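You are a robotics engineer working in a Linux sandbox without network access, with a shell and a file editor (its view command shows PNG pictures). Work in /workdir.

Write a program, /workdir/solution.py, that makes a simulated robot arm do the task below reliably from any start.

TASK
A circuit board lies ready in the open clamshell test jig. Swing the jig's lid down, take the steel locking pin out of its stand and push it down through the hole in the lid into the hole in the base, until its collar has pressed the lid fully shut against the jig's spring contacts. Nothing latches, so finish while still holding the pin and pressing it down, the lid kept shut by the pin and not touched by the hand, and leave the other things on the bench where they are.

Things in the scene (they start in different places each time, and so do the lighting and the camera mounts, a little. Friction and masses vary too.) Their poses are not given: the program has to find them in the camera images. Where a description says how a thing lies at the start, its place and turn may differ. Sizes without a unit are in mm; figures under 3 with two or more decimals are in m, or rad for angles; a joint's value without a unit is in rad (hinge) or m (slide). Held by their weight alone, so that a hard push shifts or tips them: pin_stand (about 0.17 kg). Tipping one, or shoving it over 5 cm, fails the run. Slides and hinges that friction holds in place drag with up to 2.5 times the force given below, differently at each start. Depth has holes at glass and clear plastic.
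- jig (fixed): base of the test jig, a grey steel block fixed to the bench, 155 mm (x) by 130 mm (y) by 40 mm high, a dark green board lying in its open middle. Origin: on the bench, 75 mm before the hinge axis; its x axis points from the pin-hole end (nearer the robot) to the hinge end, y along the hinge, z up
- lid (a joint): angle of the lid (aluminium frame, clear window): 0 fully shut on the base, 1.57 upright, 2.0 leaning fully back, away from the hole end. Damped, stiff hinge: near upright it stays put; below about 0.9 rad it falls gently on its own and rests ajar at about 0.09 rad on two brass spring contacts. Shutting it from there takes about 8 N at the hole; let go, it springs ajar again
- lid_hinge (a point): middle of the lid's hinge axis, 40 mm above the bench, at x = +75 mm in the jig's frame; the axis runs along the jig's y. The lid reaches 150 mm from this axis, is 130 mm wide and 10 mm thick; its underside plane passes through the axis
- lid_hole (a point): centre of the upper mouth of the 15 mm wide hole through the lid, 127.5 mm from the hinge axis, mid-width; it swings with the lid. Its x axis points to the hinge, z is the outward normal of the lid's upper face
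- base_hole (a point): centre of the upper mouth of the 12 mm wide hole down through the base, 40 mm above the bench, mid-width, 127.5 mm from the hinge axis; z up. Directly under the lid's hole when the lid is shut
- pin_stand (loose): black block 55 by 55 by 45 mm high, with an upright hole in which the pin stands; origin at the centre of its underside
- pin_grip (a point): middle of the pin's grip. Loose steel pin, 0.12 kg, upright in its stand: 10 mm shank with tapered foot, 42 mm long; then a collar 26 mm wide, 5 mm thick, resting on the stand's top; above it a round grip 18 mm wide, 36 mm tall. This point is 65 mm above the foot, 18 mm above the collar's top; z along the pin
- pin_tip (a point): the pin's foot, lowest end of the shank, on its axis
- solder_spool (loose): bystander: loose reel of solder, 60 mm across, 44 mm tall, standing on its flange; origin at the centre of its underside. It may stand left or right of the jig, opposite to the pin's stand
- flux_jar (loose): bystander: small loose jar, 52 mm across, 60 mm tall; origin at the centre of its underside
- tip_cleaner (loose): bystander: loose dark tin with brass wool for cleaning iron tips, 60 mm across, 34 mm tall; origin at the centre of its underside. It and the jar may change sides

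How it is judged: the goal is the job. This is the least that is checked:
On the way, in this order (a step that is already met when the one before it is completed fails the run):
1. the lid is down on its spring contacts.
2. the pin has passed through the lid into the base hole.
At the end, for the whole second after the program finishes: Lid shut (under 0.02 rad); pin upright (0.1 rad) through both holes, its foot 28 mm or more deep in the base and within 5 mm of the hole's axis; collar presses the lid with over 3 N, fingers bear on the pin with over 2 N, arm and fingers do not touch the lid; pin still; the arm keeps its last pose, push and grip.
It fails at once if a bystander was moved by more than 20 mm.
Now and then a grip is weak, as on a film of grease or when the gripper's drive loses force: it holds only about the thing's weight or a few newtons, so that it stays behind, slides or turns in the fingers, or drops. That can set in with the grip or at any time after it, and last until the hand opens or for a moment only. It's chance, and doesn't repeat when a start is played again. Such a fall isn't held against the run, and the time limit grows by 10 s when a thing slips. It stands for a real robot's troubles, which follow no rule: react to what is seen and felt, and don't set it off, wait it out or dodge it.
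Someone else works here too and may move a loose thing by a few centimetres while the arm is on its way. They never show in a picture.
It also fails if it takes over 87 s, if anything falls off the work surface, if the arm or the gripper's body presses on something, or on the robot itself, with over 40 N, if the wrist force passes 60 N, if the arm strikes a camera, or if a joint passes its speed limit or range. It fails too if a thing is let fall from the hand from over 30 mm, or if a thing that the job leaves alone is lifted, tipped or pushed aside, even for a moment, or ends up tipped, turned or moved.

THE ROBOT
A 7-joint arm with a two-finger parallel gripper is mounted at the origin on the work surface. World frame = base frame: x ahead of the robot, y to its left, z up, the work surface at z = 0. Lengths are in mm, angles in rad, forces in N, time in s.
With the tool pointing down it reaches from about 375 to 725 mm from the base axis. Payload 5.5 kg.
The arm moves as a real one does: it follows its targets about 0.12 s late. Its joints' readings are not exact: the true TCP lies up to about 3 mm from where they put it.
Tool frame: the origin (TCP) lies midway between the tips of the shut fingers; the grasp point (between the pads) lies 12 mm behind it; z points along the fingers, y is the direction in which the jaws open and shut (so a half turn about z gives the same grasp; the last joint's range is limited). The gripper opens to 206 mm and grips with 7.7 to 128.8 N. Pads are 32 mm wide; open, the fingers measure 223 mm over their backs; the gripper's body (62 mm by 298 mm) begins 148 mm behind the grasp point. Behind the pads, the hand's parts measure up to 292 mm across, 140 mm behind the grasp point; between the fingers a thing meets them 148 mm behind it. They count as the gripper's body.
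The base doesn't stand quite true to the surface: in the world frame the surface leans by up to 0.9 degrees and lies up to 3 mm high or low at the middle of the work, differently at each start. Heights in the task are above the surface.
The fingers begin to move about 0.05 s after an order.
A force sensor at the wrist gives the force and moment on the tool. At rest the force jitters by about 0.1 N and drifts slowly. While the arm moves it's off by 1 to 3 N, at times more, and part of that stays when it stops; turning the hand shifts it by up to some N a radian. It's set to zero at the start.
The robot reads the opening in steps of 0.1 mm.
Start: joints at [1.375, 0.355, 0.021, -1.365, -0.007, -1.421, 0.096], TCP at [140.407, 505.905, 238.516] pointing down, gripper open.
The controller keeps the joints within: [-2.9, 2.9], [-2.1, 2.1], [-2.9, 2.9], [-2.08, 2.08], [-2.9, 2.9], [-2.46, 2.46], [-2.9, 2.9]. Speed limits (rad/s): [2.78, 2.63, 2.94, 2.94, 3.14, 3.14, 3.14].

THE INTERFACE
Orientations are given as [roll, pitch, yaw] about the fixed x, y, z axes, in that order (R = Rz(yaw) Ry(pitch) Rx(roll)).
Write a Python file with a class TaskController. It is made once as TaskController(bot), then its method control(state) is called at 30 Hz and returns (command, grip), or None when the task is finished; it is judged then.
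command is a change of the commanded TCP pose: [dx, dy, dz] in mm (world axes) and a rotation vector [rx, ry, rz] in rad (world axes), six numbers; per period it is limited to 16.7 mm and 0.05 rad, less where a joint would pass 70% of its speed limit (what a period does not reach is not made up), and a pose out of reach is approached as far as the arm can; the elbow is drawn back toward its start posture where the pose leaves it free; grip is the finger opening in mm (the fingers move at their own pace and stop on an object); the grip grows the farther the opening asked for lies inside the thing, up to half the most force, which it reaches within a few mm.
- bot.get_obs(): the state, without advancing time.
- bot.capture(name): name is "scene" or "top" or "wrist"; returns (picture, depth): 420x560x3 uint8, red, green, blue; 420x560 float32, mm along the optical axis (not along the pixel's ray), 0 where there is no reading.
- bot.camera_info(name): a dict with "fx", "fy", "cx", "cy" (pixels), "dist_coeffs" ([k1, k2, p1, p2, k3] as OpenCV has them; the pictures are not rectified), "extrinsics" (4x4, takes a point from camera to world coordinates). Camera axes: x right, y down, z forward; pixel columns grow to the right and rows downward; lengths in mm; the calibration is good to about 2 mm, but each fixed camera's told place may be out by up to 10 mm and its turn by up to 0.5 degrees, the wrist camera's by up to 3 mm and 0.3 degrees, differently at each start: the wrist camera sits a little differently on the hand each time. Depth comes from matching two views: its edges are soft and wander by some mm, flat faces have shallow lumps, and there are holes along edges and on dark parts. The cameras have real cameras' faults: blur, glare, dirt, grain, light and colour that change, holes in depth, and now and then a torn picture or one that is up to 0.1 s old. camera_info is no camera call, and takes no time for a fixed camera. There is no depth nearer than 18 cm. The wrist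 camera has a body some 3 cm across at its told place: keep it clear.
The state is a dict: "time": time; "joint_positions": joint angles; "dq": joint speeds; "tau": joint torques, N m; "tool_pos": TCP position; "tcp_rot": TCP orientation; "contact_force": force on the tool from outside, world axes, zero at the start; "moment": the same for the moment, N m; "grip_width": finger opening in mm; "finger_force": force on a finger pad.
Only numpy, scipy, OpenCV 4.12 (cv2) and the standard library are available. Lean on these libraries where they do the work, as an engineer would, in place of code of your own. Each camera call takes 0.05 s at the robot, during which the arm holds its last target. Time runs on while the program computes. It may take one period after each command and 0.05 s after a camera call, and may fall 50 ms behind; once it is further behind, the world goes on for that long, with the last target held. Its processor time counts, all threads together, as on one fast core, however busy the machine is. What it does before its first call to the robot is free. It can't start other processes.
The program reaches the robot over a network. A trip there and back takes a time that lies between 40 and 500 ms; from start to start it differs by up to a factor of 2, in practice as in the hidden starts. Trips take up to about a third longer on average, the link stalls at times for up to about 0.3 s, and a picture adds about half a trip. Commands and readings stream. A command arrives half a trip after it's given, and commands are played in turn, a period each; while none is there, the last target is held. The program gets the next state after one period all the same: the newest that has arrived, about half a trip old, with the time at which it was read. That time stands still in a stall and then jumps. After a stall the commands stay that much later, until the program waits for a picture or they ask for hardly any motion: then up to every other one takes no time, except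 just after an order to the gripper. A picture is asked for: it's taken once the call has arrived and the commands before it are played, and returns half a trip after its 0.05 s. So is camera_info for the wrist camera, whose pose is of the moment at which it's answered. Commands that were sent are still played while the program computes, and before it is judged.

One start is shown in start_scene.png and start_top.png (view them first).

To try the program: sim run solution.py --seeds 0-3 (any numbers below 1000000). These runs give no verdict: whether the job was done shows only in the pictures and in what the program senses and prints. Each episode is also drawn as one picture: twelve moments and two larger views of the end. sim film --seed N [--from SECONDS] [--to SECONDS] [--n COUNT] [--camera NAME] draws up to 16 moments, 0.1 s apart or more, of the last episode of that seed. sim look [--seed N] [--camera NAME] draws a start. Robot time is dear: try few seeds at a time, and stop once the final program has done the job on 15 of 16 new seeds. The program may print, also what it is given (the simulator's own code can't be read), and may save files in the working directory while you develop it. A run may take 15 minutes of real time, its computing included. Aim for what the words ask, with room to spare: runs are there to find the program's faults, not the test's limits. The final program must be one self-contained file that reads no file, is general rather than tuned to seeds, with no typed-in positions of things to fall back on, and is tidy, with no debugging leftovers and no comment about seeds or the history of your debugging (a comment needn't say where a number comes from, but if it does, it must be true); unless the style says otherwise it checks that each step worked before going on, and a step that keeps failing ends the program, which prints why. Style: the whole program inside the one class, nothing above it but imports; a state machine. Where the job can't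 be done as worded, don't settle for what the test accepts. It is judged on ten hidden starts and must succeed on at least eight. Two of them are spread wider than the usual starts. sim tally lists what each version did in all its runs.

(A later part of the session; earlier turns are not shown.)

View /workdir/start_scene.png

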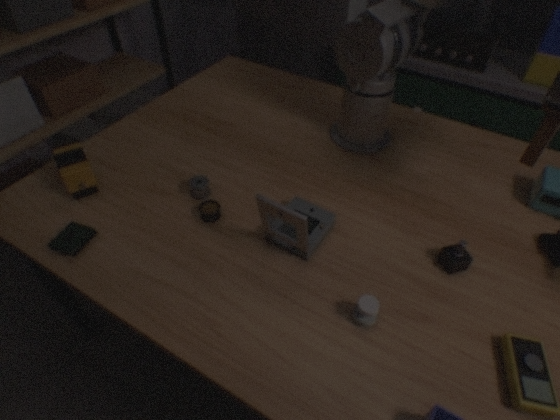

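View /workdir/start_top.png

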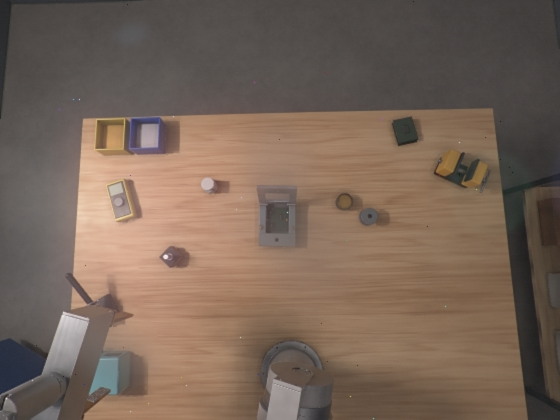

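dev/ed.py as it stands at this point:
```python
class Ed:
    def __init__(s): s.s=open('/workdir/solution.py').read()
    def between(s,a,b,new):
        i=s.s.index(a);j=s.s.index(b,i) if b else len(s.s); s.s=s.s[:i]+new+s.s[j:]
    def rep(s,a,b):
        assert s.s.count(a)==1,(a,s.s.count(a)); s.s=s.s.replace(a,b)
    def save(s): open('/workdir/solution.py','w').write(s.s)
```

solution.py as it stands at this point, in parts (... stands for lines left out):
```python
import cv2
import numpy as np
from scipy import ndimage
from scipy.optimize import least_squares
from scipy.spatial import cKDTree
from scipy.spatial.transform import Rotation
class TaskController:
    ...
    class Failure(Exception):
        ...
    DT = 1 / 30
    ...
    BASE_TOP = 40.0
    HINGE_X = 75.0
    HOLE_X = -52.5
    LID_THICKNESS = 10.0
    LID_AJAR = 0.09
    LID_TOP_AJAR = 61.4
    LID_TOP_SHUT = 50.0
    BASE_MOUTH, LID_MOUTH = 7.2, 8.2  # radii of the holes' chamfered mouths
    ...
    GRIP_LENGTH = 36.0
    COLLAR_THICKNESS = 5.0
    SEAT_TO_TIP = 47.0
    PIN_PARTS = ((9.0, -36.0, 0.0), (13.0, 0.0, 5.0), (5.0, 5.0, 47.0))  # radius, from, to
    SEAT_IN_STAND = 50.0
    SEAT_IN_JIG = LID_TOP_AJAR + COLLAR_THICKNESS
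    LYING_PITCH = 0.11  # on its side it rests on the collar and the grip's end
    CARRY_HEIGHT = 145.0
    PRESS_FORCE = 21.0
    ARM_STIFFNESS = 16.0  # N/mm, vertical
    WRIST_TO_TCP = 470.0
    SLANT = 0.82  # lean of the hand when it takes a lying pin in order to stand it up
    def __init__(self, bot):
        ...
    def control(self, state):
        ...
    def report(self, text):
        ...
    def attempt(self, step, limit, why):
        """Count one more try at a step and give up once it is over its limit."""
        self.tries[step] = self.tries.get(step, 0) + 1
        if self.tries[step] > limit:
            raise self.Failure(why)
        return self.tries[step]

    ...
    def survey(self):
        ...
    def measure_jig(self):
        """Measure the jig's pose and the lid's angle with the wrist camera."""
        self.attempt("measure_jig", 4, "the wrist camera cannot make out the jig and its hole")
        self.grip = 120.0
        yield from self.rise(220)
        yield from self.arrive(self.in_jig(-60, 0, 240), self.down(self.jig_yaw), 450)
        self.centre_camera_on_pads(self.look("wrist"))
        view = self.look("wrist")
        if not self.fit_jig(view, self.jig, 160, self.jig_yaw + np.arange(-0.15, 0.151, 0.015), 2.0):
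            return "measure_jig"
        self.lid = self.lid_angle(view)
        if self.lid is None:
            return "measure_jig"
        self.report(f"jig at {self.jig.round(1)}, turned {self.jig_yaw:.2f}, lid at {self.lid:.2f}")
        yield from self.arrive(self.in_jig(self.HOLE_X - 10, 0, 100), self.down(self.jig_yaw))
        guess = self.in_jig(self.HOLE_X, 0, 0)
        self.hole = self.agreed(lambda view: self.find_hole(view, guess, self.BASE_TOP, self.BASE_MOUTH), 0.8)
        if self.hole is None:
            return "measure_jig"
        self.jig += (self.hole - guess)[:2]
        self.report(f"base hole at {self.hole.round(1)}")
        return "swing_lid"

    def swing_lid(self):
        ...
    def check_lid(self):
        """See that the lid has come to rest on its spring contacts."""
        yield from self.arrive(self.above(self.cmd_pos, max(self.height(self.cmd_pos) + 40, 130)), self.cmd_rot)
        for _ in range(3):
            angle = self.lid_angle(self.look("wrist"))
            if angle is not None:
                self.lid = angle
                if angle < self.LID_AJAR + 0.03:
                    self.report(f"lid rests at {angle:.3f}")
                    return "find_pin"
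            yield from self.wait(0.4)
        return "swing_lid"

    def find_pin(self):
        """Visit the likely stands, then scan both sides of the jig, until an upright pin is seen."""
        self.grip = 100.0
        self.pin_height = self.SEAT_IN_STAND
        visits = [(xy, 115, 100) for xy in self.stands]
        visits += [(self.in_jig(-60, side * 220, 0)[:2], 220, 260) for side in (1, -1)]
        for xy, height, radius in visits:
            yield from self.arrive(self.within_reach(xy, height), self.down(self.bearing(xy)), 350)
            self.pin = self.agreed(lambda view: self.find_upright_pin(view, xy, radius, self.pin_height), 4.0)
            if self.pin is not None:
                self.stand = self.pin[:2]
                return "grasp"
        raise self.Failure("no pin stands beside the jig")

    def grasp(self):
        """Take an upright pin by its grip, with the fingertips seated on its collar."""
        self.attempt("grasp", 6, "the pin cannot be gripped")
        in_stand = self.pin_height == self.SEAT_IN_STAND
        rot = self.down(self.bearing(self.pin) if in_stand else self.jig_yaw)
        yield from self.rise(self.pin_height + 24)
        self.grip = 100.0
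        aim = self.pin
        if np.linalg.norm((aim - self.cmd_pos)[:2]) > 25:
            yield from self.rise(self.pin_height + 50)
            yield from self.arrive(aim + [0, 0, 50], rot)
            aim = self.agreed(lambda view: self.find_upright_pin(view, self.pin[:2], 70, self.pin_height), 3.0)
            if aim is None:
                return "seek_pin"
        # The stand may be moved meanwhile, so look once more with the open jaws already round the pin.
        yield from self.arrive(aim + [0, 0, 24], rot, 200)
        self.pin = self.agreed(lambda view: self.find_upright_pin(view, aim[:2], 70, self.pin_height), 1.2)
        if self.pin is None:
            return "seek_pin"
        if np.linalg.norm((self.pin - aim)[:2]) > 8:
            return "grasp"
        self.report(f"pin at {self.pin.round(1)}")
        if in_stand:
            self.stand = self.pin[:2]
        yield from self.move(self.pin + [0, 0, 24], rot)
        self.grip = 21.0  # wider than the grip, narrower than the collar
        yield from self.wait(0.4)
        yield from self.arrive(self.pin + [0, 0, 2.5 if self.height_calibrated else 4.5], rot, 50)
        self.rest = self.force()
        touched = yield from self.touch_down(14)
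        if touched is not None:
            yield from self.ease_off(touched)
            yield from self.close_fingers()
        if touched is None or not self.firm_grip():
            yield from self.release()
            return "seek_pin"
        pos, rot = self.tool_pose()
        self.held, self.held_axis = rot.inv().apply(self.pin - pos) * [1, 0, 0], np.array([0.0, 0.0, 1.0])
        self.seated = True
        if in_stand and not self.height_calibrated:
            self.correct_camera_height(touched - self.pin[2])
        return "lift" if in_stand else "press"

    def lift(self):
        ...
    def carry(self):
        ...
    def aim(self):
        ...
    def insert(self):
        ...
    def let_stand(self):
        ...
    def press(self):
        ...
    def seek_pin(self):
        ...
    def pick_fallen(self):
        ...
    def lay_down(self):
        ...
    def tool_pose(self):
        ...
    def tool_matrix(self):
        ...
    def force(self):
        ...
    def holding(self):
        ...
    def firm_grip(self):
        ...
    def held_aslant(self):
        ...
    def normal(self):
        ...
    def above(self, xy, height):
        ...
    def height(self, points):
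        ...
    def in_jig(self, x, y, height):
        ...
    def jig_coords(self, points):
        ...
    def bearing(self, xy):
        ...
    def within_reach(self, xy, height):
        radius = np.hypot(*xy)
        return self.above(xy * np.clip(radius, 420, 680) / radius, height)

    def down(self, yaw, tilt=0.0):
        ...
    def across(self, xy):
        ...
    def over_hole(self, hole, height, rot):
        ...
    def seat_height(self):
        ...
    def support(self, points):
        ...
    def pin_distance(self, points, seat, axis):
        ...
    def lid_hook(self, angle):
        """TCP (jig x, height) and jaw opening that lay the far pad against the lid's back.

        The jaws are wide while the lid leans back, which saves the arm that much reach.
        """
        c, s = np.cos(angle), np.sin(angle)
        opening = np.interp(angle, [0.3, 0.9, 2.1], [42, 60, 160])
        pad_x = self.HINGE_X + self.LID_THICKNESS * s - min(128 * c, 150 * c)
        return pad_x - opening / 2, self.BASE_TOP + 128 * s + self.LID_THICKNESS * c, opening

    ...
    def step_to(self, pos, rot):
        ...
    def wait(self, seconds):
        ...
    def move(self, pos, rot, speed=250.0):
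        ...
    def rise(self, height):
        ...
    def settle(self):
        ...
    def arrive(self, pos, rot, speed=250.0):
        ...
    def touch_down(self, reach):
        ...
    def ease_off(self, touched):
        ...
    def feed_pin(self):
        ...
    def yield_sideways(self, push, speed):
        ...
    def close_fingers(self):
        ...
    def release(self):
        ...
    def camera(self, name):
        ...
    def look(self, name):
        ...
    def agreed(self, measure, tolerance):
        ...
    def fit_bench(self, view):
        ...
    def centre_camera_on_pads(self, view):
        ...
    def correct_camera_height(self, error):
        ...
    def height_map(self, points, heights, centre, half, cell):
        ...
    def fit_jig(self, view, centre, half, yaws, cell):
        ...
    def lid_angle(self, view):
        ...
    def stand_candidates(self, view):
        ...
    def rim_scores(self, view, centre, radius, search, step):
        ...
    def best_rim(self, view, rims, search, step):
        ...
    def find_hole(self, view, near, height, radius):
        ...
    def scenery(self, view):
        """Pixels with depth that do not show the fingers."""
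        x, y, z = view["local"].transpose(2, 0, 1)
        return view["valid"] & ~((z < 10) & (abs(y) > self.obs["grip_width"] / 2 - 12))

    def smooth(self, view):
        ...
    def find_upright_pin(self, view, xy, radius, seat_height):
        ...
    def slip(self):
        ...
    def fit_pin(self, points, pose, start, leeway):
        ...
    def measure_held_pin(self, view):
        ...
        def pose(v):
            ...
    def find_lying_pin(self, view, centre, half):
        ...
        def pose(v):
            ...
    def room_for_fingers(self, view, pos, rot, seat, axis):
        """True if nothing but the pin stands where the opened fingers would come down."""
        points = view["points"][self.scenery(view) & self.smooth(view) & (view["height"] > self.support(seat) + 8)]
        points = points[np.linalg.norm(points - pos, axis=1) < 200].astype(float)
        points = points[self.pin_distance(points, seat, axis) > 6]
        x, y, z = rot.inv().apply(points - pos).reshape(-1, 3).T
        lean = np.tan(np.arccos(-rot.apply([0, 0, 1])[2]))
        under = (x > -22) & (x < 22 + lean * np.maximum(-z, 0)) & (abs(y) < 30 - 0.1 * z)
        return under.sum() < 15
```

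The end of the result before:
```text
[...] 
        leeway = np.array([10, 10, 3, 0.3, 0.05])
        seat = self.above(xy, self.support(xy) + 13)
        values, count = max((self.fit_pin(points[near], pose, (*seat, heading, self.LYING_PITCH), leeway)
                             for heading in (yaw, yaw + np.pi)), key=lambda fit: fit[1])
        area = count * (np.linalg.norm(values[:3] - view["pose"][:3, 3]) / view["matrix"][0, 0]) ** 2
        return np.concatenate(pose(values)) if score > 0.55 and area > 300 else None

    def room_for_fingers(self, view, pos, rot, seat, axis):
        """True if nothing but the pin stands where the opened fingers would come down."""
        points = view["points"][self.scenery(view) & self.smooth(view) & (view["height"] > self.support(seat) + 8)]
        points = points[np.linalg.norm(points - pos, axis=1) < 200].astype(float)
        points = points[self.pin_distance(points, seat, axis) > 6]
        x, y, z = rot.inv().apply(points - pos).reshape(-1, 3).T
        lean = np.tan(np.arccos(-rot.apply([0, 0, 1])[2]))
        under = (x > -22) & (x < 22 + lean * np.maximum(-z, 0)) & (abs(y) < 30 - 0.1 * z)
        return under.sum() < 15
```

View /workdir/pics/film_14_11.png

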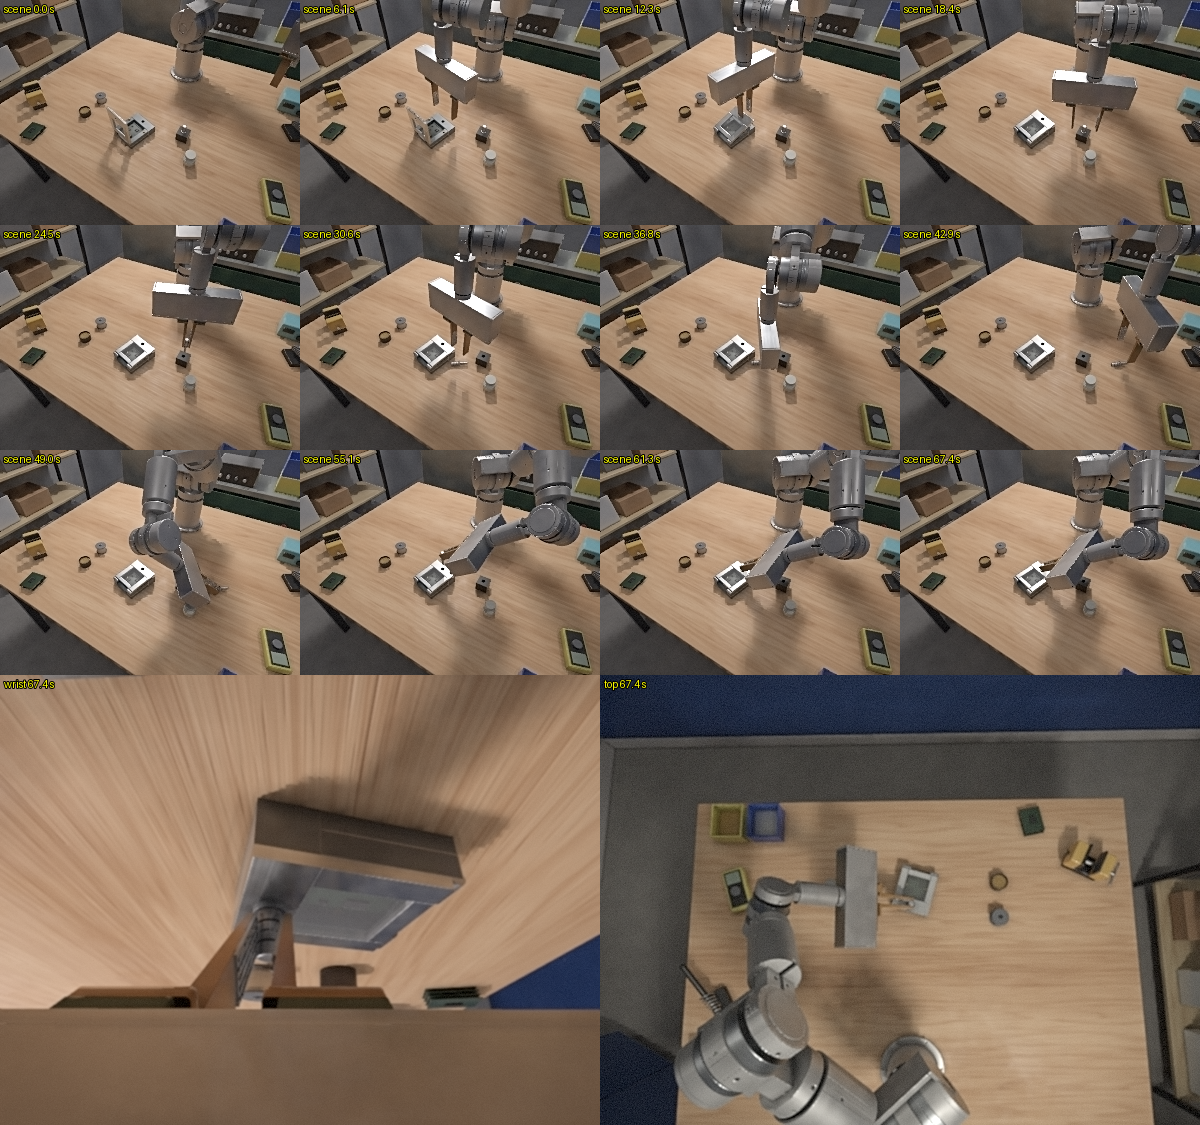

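```bash
cd /workdir; python3 - <<'E'
import sys,re;sys.path.insert(0,'dev')
from ed import Ed
e=Ed()
e.rep('''            raise self.Failure(why)
        return self.tries[step]
''','''            raise self.Failure(why)
''')
e.rep('self.arrive(self.in_jig(-60, 0, 240), self.down','self.arrive(self.within_reach(self.in_jig(-60, 0, 0), 240), self.down')
e.rep('''        yield from self.arrive(self.in_jig(self.HOLE_X - 10, 0, 100), self.down(self.jig_yaw))
        guess = self.in_jig(self.HOLE_X, 0, 0)
''','''        guess = self.in_jig(self.HOLE_X, 0, 0)
        yield from self.arrive(self.within_reach(guess, 100), self.down(self.jig_yaw))
''')
e.rep('''        yield from self.arrive(self.above(self.cmd_pos, max(self.height(self.cmd_pos) + 40, 130)), self.cmd_rot)''','''        height = max(self.height(self.cmd_pos) + 40, 130)
        yield from self.arrive(self.within_reach(self.cmd_pos, height), self.cmd_rot)''')
e.rep('''        radius = np.hypot(*xy)
        return self.above(xy * np.clip(radius, 420, 680) / radius, height)''','''        """The nearest place to look from that the arm reaches with ease."""
        radius = np.hypot(*xy[:2])
        return self.above(xy[:2] * np.clip(radius, 410, 690) / radius, height)''')
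e.rep('self.in_jig(-60, side * 220, 0)[:2], 220','self.in_jig(-60, side * 220, 0)[:2], 220')
e.rep('[42, 60, 160]','[42, 60, 190]')
e.rep('else 4.5]','else 5.5]')
e.rep('shut + 2:','shut + 3:')
e.rep('if in_stand and not self.height_calibrated:','if in_stand and not self.height_calibrated and abs(touched - self.pin[2]) < 6:')
e.rep('''        x, y, z = view["local"].transpose(2, 0, 1)''','''        _, y, z = view["local"].transpose(2, 0, 1)''')
e.rep('''        lean = np.tan(np.arccos(-rot.apply([0, 0, 1])[2]))''','''        lean = np.tan(np.arccos(min(-rot.apply([0, 0, 1])[2], 1.0)))''')
e.save()
E
sed -n 296,640p solution.py; sim run solution.py --seeds 100-105
```

```text
        self.pin, self.pin_height = self.above(self.hole, self.SEAT_IN_JIG), self.SEAT_IN_JIG
        return "grasp"

    def press(self):
        """Press the lid shut with the collar, keep a steady force on it and check the result."""
        self.attempt("press", 3, "the lid does not shut under the pin")
        shut = self.LID_TOP_SHUT + self.COLLAR_THICKNESS
        steady = 0
        for _ in range(round(10 / self.DT)):
            push = self.force() - self.rest
            short = self.PRESS_FORCE - push[2]
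            steady = steady + self.fresh if short < 3 else 0
            if steady > 0.6 / self.DT or self.seat_height() < shut - 8:
                break
            springy = short > 10
            if springy and self.seat_height() > shut + 3:
                speed = 7.0
            else:
                # Never draw back: with sticking joints that raises the force before it lowers it.
                speed = np.clip(2 * short / self.ARM_STIFFNESS, 0, 2)
            yield self.yield_sideways(push * springy, speed)
        yield from self.wait(0.2)
        angles = [self.lid_angle(self.look("wrist")) for _ in range(3)]
        angle = np.median([a for a in angles if a is not None] or [np.inf])
        push = (self.force() - self.rest)[2]
        if self.holding() and angle < 0.03 and push > self.PRESS_FORCE - 6:
            self.report(f"done: lid at {angle:.3f} rad, pressed with {push:.0f} N")
            return None
        self.report(f"not shut: lid at {angle:.3f} rad, pressed with {push:.0f} N")
        yield from self.move(self.cmd_pos + (self.SEAT_IN_JIG - shut) * self.normal(), self.cmd_rot, 20)
        return "let_stand"

    def seek_pin(self):
        """Look for a lost pin: in its stand, in the jig, or lying anywhere near the way between."""
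        self.attempt("seek_pin", 6, "the pin keeps getting lost")
        yield from self.rise(self.CARRY_HEIGHT)
        self.grip = 206.0
        stand, hole = self.stand, self.hole[:2]
        for xy in ((stand + hole) / 2, hole, stand):
            yield from self.arrive(self.within_reach(xy, 200), self.down(self.jig_yaw), 300)
            view = self.look("wrist")
            for place, radius, height in ((hole, 15, self.SEAT_IN_JIG), (stand, 70, self.SEAT_IN_STAND)):
                self.pin, self.pin_height = self.find_upright_pin(view, place, radius, height), height
                if self.pin is not None:
                    return "grasp"
            lying = self.find_lying_pin(view, xy, 350)
            if lying is not None:
                self.pin = lying[:3]
                return "pick_fallen"
        raise self.Failure("the pin is nowhere to be seen")

    def pick_fallen(self):
        """Pick up a lying pin: aslant where there is room and reach for that, else from above."""
        self.attempt("pick_fallen", 6, "the fallen pin cannot be picked up")
        self.grip = 120.0
        near = self.pin[:2]
        yield from self.arrive(self.within_reach(near, 115), self.cmd_rot, 300)
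        lying = self.agreed(lambda view: self.find_lying_pin(view, near, 120), 2.0)
        if lying is None:
            return "seek_pin"
        seat, axis = lying[:3], lying[3:]
        heading = self.bearing(axis)
        self.report(f"pin lies at {seat.round(1)}, heading {heading:.2f}")
        view = self.look("wrist")
        turn = (heading - self.bearing(seat) + np.pi) % (2 * np.pi) - np.pi
        beyond_joint = abs(turn) > 2.2
        yaw = self.bearing(seat) + turn - beyond_joint * np.sign(turn) * np.pi
        # Aslant by the grip, from above by the grip, from above by the shank.
        for along, tilt in ((-25, self.SLANT), (-21, 0.0), (25, 0.0)):
            rot = self.down(yaw, tilt)
            # A slanted finger stands on its corner, half a pad's width from the TCP.
            pos = self.above(seat + along * axis, self.support(seat)) + rot.apply([16.0 if tilt else 0.0, 0, 0])
            wrist = pos - rot.apply([0, 0, self.WRIST_TO_TCP])
            if tilt and (beyond_joint or self.support(seat) > 0 or not 470 < np.hypot(*wrist[:2]) < 740):
                continue
            if self.room_for_fingers(view, pos, rot, seat, axis):
                break
        else:
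            raise self.Failure("the fallen pin lies too close to something")
        self.grip = 34.0
        yield from self.move(self.above(pos, 115), self.down(yaw))
        yield from self.move(self.above(pos, self.support(seat) + 70), rot)
        yield from self.move(pos + [0, 0, 28], rot, 150)
        yield from self.arrive(pos + [0, 0, 4.5], rot, 50)
        if tilt:
            # Only the pads' corners reach the pin, so go as low as the bench allows.
            yield from self.touch_down(10)
        yield from self.close_fingers()
        pos, rot = self.tool_pose()
        self.held, self.held_axis = rot.inv().apply([seat - pos, axis]) * [1, 0, 1]
        self.seated = False
        if not self.firm_grip():
            yield from self.release()
            return "seek_pin"
        yield from self.rise(self.CARRY_HEIGHT if tilt else 100)
        if not self.holding():
            return "seek_pin"
        return "aim" if tilt else "lay_down"

    def lay_down(self):
        """Lay the pin on free bench, across the arm's reach, where it can be taken aslant."""
        radius, bearing = np.mgrid[450:600:15, -0.9:0.9:0.03].reshape(2, -1)
        spots = np.c_[radius * np.cos(bearing), radius * np.sin(bearing)]
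        room = cKDTree(self.obstacles).query(spots)[0]
        room = np.minimum(room, np.linalg.norm(spots - self.stand, axis=1) - 40)
        spot = spots[np.argmax(np.minimum(room, 100) - 0.05 * np.linalg.norm(spots - self.cmd_pos[:2], axis=1))]
        rot = self.down(self.across(spot))
        spot = spot - rot.apply(self.held - 25 * self.held_axis)[:2]
        yield from self.move(self.above(spot, 100), rot)
        yield from self.move(self.above(spot, 30), rot, 200)
        yield from self.arrive(self.above(spot, 9), rot, 50)
        if not self.holding():
            return "seek_pin"
        self.pin = self.cmd_pos + rot.apply(self.held)
        yield from self.release()
        yield from self.rise(70)
        return "pick_fallen"

    # ---------------------------------------------------------------- geometry

    def tool_pose(self):
        return np.array(self.obs["tool_pos"], float), Rotation.from_euler("xyz", self.obs["tcp_rot"])

    def tool_matrix(self):
        pos, rot = self.tool_pose()
        matrix = np.eye(4)
        matrix[:3, :3], matrix[:3, 3] = rot.as_matrix(), pos
        return matrix

    def force(self):
        return np.array(self.obs["contact_force"], float)

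    def holding(self):
        return 7 < self.obs["grip_width"] < 28

    def firm_grip(self):
        return self.holding() and self.obs["grip_width"] < 20 and self.obs["finger_force"] > 20

    def held_aslant(self):
        return abs(self.held_axis[0]) > 0.3

    def normal(self):
        up = np.array([-self.plane[0], -self.plane[1], 1.0])
        return up / np.linalg.norm(up)

    def above(self, xy, height):
        return np.array([xy[0], xy[1], self.plane @ [xy[0], xy[1], 1] + height])

    def height(self, points):
        return points[..., 2] - points[..., :2] @ self.plane[:2] - self.plane[2]

    def in_jig(self, x, y, height):
        c, s = np.cos(self.jig_yaw), np.sin(self.jig_yaw)
        return self.above(self.jig + [c * x - s * y, s * x + c * y], height)

    def jig_coords(self, points):
        c, s = np.cos(self.jig_yaw), np.sin(self.jig_yaw)
        offset = points[..., :2] - self.jig
        return offset @ [c, s], offset @ [-s, c]

    def bearing(self, xy):
        return np.arctan2(xy[1], xy[0])

    def within_reach(self, xy, height):
        """The nearest place to look from that the arm reaches with ease."""
        radius = np.hypot(*xy[:2])
        return self.above(xy[:2] * np.clip(radius, 410, 690) / radius, height)

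    def down(self, yaw, tilt=0.0):
        """Tool orientation square to the bench, then leaned about the jaws' axis."""
        lean = Rotation.from_rotvec(np.cross([0, 0, 1], self.normal()))
        return lean * Rotation.from_euler("ZXY", [yaw, np.pi, tilt])

    def across(self, xy):
        """The nearer of the two tool yaws that run across the arm's reach at xy."""
        side = np.sign(np.cross(self.cmd_pos * [1, 1, 0], self.cmd_rot.apply([1, 0, 0]))[2]) or 1
        return self.bearing(xy) + side * np.pi / 2

    def over_hole(self, hole, height, rot):
        """TCP position that puts the held pin's seat on the hole's axis, at that height."""
        return hole + self.normal() * (height - self.height(hole)) - rot.apply(self.held)

    def seat_height(self):
        return self.height(self.cmd_pos + self.cmd_rot.apply(self.held))

    def support(self, points):
        """Height of what a fallen pin would lie on: the lid, or the bench."""
        x, y = self.jig_coords(points)
        lid_top = self.LID_TOP_SHUT + (self.HINGE_X - x) * np.tan(self.LID_AJAR)
        return np.where((abs(x) < 77.5) & (abs(y) < 65), lid_top, 0.0)

    def pin_distance(self, points, seat, axis):
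        """Signed distance of points from the surface of a pin whose tip lies along axis."""
        along = (points - seat) @ axis
        off = np.linalg.norm(points - seat - along[:, None] * axis, axis=1)
        parts = []
        for radius, start, end in self.PIN_PARTS:
            a, b = off - radius, np.maximum(start - along, along - end)
            parts.append(np.hypot(np.maximum(a, 0), np.maximum(b, 0)) + np.minimum(np.maximum(a, b), 0))
        return np.min(parts, axis=0)

    def lid_hook(self, angle):
        """TCP (jig x, height) and jaw opening that lay the far pad against the lid's back.

        The jaws are wide while the lid leans back, which saves the arm that much reach.
        """
        c, s = np.cos(angle), np.sin(angle)
        opening = np.interp(angle, [0.3, 0.9, 2.1], [42, 60, 190])
        pad_x = self.HINGE_X + self.LID_THICKNESS * s - min(128 * c, 150 * c)
        return pad_x - opening / 2, self.BASE_TOP + 128 * s + self.LID_THICKNESS * c, opening

    # ------------------------------------------------------------------ motion

    def step_to(self, pos, rot):
        command = np.concatenate([pos - self.cmd_pos, (rot * self.cmd_rot.inv()).as_rotvec()])
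        self.cmd_pos, self.cmd_rot = np.array(pos, float), rot
        return command

    def wait(self, seconds):
        for _ in range(round(seconds / self.DT)):
            yield np.zeros(6)

    def move(self, pos, rot, speed=250.0):
        """Smooth move that curves round the robot's base, to stay within reach."""
        start, end = (np.array([np.hypot(*p[:2]), self.bearing(p), p[2]]) for p in (self.cmd_pos, pos))
        # Euler angles, so that the hand never turns the way that runs the last joint into its limit.
        flip = Rotation.from_euler("x", np.pi)
        first, last = ((r * flip).as_euler("xyz") for r in (self.cmd_rot, rot))
        turn = np.linalg.norm((last - first) * [1.6, 1.6, 1])
        length = np.linalg.norm(pos - self.cmd_pos)
        seconds = max(np.pi / 2 * length / speed, np.pi / 2 * turn / 1.35, np.sqrt(length / 200))
        count = int(seconds / self.DT) + 1
        for i in range(1, count + 1):
            share = (1 - np.cos(np.pi * i / count)) / 2
            radius, bearing, z = start + share * (end - start)
            yield self.step_to(np.array([radius * np.cos(bearing), radius * np.sin(bearing), z]),
                               Rotation.from_euler("xyz", first + share * (last - first)) * flip)

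    def rise(self, height):
        if self.height(self.cmd_pos) < height - 2:
            yield from self.move(self.above(self.cmd_pos, height), self.cmd_rot)

    def settle(self):
        """Wait until the readings show the arm at rest; true if that is on its target."""
        trail = []
        for _ in range(round(2.5 / self.DT)):
            yield np.zeros(6)
            if not self.fresh:
                continue
            pos, rot = self.tool_pose()
            trail.append(pos)
            on_target = np.linalg.norm(pos - self.cmd_pos) < 2.5 and (rot * self.cmd_rot.inv()).magnitude() < 0.015
            span = 5 if on_target else 25
            if len(trail) > span and np.ptp(trail[-span:], axis=0).max() < 0.4:
                return on_target
        return False

    def arrive(self, pos, rot, speed=250.0):
        """Move and come to rest, making up for anything the controller cut short."""
        for _ in range(3):
            yield from self.move(pos, rot, speed)
            if (yield from self.settle()):
                return
            self.cmd_pos, self.cmd_rot = self.tool_pose()
        if np.linalg.norm(pos - self.cmd_pos) > 10:
            raise self.Failure(f"the arm cannot reach {pos.round()}")

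    def touch_down(self, reach):
        """Creep down until something is felt. Returns the TCP's z at the touch, or None."""
        rest, floor = self.force()[2], self.cmd_pos[2] - reach
        while self.force()[2] - rest < 3.0:
            if self.cmd_pos[2] < floor:
                return None
            yield self.step_to(self.cmd_pos - [0, 0, 4.5 * self.DT * self.fresh], self.cmd_rot)
        touched = self.tool_pose()[0][2]
        yield self.step_to(np.append(self.cmd_pos[:2], touched), self.cmd_rot)
        return touched

    def ease_off(self, touched):
        """Stop just short of a touch. The joints stick too much for a tiny step back, so overdo it first."""
        yield self.step_to(np.append(self.cmd_pos[:2], touched + 5), self.cmd_rot)
        for _ in range(round(1.0 / self.DT)):
            if self.tool_pose()[0][2] > touched + 0.3:
                break
            yield np.zeros(6)
        yield self.step_to(np.append(self.cmd_pos[:2], touched + 0.9), self.cmd_rot)
        yield from self.wait(0.3)
        yield from self.settle()

    def feed_pin(self):
        """Lower the pin until its collar is at the lid, slowing as it meets resistance. False if it sticks."""
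        stuck = 0
        while self.seat_height() > self.SEAT_IN_JIG:
            push = self.force() - self.rest
            stuck = stuck + 1 if push[2] > 5.5 else 0
            if stuck > 1.5 / self.DT or not self.holding():
                return False
            entering_base = abs(self.seat_height() - self.SEAT_TO_TIP - self.BASE_TOP + 3) < 6
            speed = 10.0 if entering_base else 20.0 if self.seated else 14.0
            yield self.yield_sideways(push, speed * np.clip((7.5 - push[2]) / 6, -0.3, 1))
        return True

    def yield_sideways(self, push, speed):
        """One period of descent that drifts along with the side force. Waits out a stalled link."""
        side = np.linalg.norm(push[:2])
        drift = push[:2] / max(side, 1e-6) * np.clip(0.8 * (side - 1.0), 0, 4.0)
        velocity = np.append(drift, 0) - speed * self.normal()
        return self.step_to(self.cmd_pos + velocity * self.DT * self.fresh, self.cmd_rot)

    def close_fingers(self):
        self.grip = 0.0
        for _ in range(round(1.2 / self.DT)):
            yield np.zeros(6)
            if self.obs["finger_force"] > 40:
                break
        yield from self.wait(0.1)

    def release(self):
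        self.grip = 34.0
        yield from self.wait(0.5)

    # ------------------------------------------------------------------ vision

    def camera(self, name):
        """Calibration of a camera; the wrist camera's pose is kept in the tool frame."""
        if name not in self.cameras:
            info = self.bot.camera_info(name)
            matrix = np.array([[info["fx"], 0, info["cx"]], [0, info["fy"], info["cy"]], [0, 0, 1]])
            distortion, pose = np.array(info["dist_coeffs"], float), np.array(info["extrinsics"], float)
            if name == "wrist":
                self.obs = self.bot.get_obs()
                pose = np.linalg.inv(self.tool_matrix()) @ pose
            pixels = np.mgrid[:420, :560][::-1].reshape(2, -1).T.astype(np.float32)
            flat = cv2.undistortPoints(pixels[:, None], matrix, distortion).reshape(420, 560, 2)
            rays = np.dstack([flat, np.ones((420, 560), np.float32)])
            self.cameras[name] = dict(matrix=matrix, distortion=distortion, pose=pose, rays=rays)
        return self.cameras[name]

    def look(self, name):
        """Take a picture and turn it into world points with their heights."""
        camera = self.camera(name)
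        picture, depth = self.bot.capture(name)
        self.obs = self.bot.get_obs()
        tool = self.tool_matrix()
        pose = tool @ camera["pose"] if name == "wrist" else camera["pose"]
seed 100: ran (39.03 s, 0.23 s of it while the program computed)
  peaks (forces smoothed over 0.04 s; joint_speed as a share of its limit): {'wrist_N': 31.37, 'joint_speed': 0.44}
  printed:
      0.1 s  measure_jig
      3.0 s  jig at [489. 121.], turned -0.28, lid at 1.91
      5.2 s  base hole at [442.2 135.3  43.2]
      5.2 s  swing_lid
     12.3 s  check_lid
     13.7 s  lid rests at 0.077
     13.7 s  find_pin
     17.2 s  grasp
     18.8 s  pin at [ 485.7 -352.4   52.5]
     23.6 s  lift
     24.8 s  carry
     29.1 s  insert
     33.2 s  press
     37.7 s  done: lid at -0.003 rad, pressed with 26 N
seed 101: ran (38.04 s, 0.2 s of it while the program computed)
  peaks (forces smoothed over 0.04 s; joint_speed as a share of its limit): {'wrist_N': 39.41, 'joint_speed': 0.4}
  printed:
      0.1 s  measure_jig
      3.4 s  jig at [565.  73.], turned 0.06, lid at 1.70
      5.5 s  base hole at [516.5  71.4  40. ]
      5.5 s  swing_lid
     12.3 s  check_lid
     14.2 s  lid rests at 0.072
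     14.2 s  find_pin
     17.6 s  grasp
     19.0 s  pin at [ 396.6 -246.2   49.8]
     23.7 s  lift
     24.8 s  carry
     28.2 s  insert
     32.6 s  press
     36.7 s  done: lid at -0.002 rad, pressed with 24 N
seed 102: ran (38.35 s, 0.19 s of it while the program computed)
  peaks (forces smoothed over 0.04 s; joint_speed as a share of its limit): {'wrist_N': 34.65, 'joint_speed': 0.4}
  printed:
      0.1 s  measure_jig
      3.6 s  jig at [547. -43.], turned -0.11, lid at 1.83
      6.0 s  base hole at [500.1 -37.   36. ]
      6.0 s  swing_lid
     13.1 s  check_lid
     14.9 s  lid rests at 0.068
     14.9 s  find_pin
     18.3 s  grasp
     19.8 s  pin at [ 460.8 -297.6   43.5]
     24.3 s  lift
     25.5 s  carry
     28.8 s  insert
     32.9 s  press
     37.0 s  done: lid at 0.000 rad, pressed with 25 N
seed 103: ran (38.29 s, 0.21 s of it while the program computed)
  peaks (forces smoothed over 0.04 s; joint_speed as a share of its limit): {'wrist_N': 40.57, 'joint_speed': 0.37}
  printed:
      0.1 s  measure_jig
      4.2 s  jig at [539. -81.], turned 0.22, lid at 1.87
      6.7 s  base hole at [493.3 -89.2  38.9]
      6.7 s  swing_lid
     13.7 s  check_lid
     15.1 s  lid rests at 0.082
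     15.1 s  find_pin
     18.6 s  grasp
     20.2 s  pin at [ 359.7 -253.6   47.5]
     24.7 s  lift
     25.8 s  carry
     28.6 s  insert
     32.8 s  press
     37.0 s  done: lid at -0.002 rad, pressed with 24 N
seed 104: ran (35.54 s, 0.19 s of it while the program computed)
  peaks (forces smoothed over 0.04 s; joint_speed as a share of its limit): {'wrist_N': 21.93, 'joint_speed': 0.43}
  printed:
      0.1 s  measure_jig
      3.1 s  jig at [505.  71.], turned -0.23, lid at 1.75
      5.0 s  base hole at [459.2  83.   43. ]
      5.0 s  swing_lid
     11.8 s  check_lid
     13.2 s  lid rests at 0.071
     13.2 s  find_pin
     15.6 s  grasp
     17.1 s  pin at [597.6 354.4  53.5]
     21.8 s  lift
     22.9 s  carry
     26.1 s  insert
     30.3 s  press
     34.2 s  done: lid at -0.001 rad, pressed with 23 N
seed 105: ran (36.41 s, 0.17 s of it while the program computed)
  peaks (forces smoothed over 0.04 s; joint_speed as a share of its limit): {'wrist_N': 29.13, 'joint_speed': 0.56}
  printed:
      0.1 s  measure_jig
      3.4 s  jig at [545. 101.], turned 0.00, lid at 1.75
      5.6 s  base hole at [496.3 100.3  44.1]
      5.6 s  swing_lid
     12.3 s  check_lid
     14.1 s  lid rests at 0.075
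     14.1 s  find_pin
     16.5 s  grasp
     17.9 s  pin at [424.6 345.7  54.2]
     23.1 s  lift
     24.3 s  carry
     26.9 s  insert
     31.2 s  press
     35.1 s  done: lid at -0.000 rad, pressed with 30 N
seed 100 drawn, picture: /workdir/pics/film_21_100.png
seed 101 drawn, picture: /workdir/pics/film_21_101.png
seed 102 drawn, picture: /workdir/pics/film_21_102.png
seed 103 drawn, picture: /workdir/pics/film_21_103.png
seed 104 drawn, picture: /workdir/pics/film_21_104.png
seed 105 drawn, picture: /workdir/pics/film_21_105.png
6 run
```

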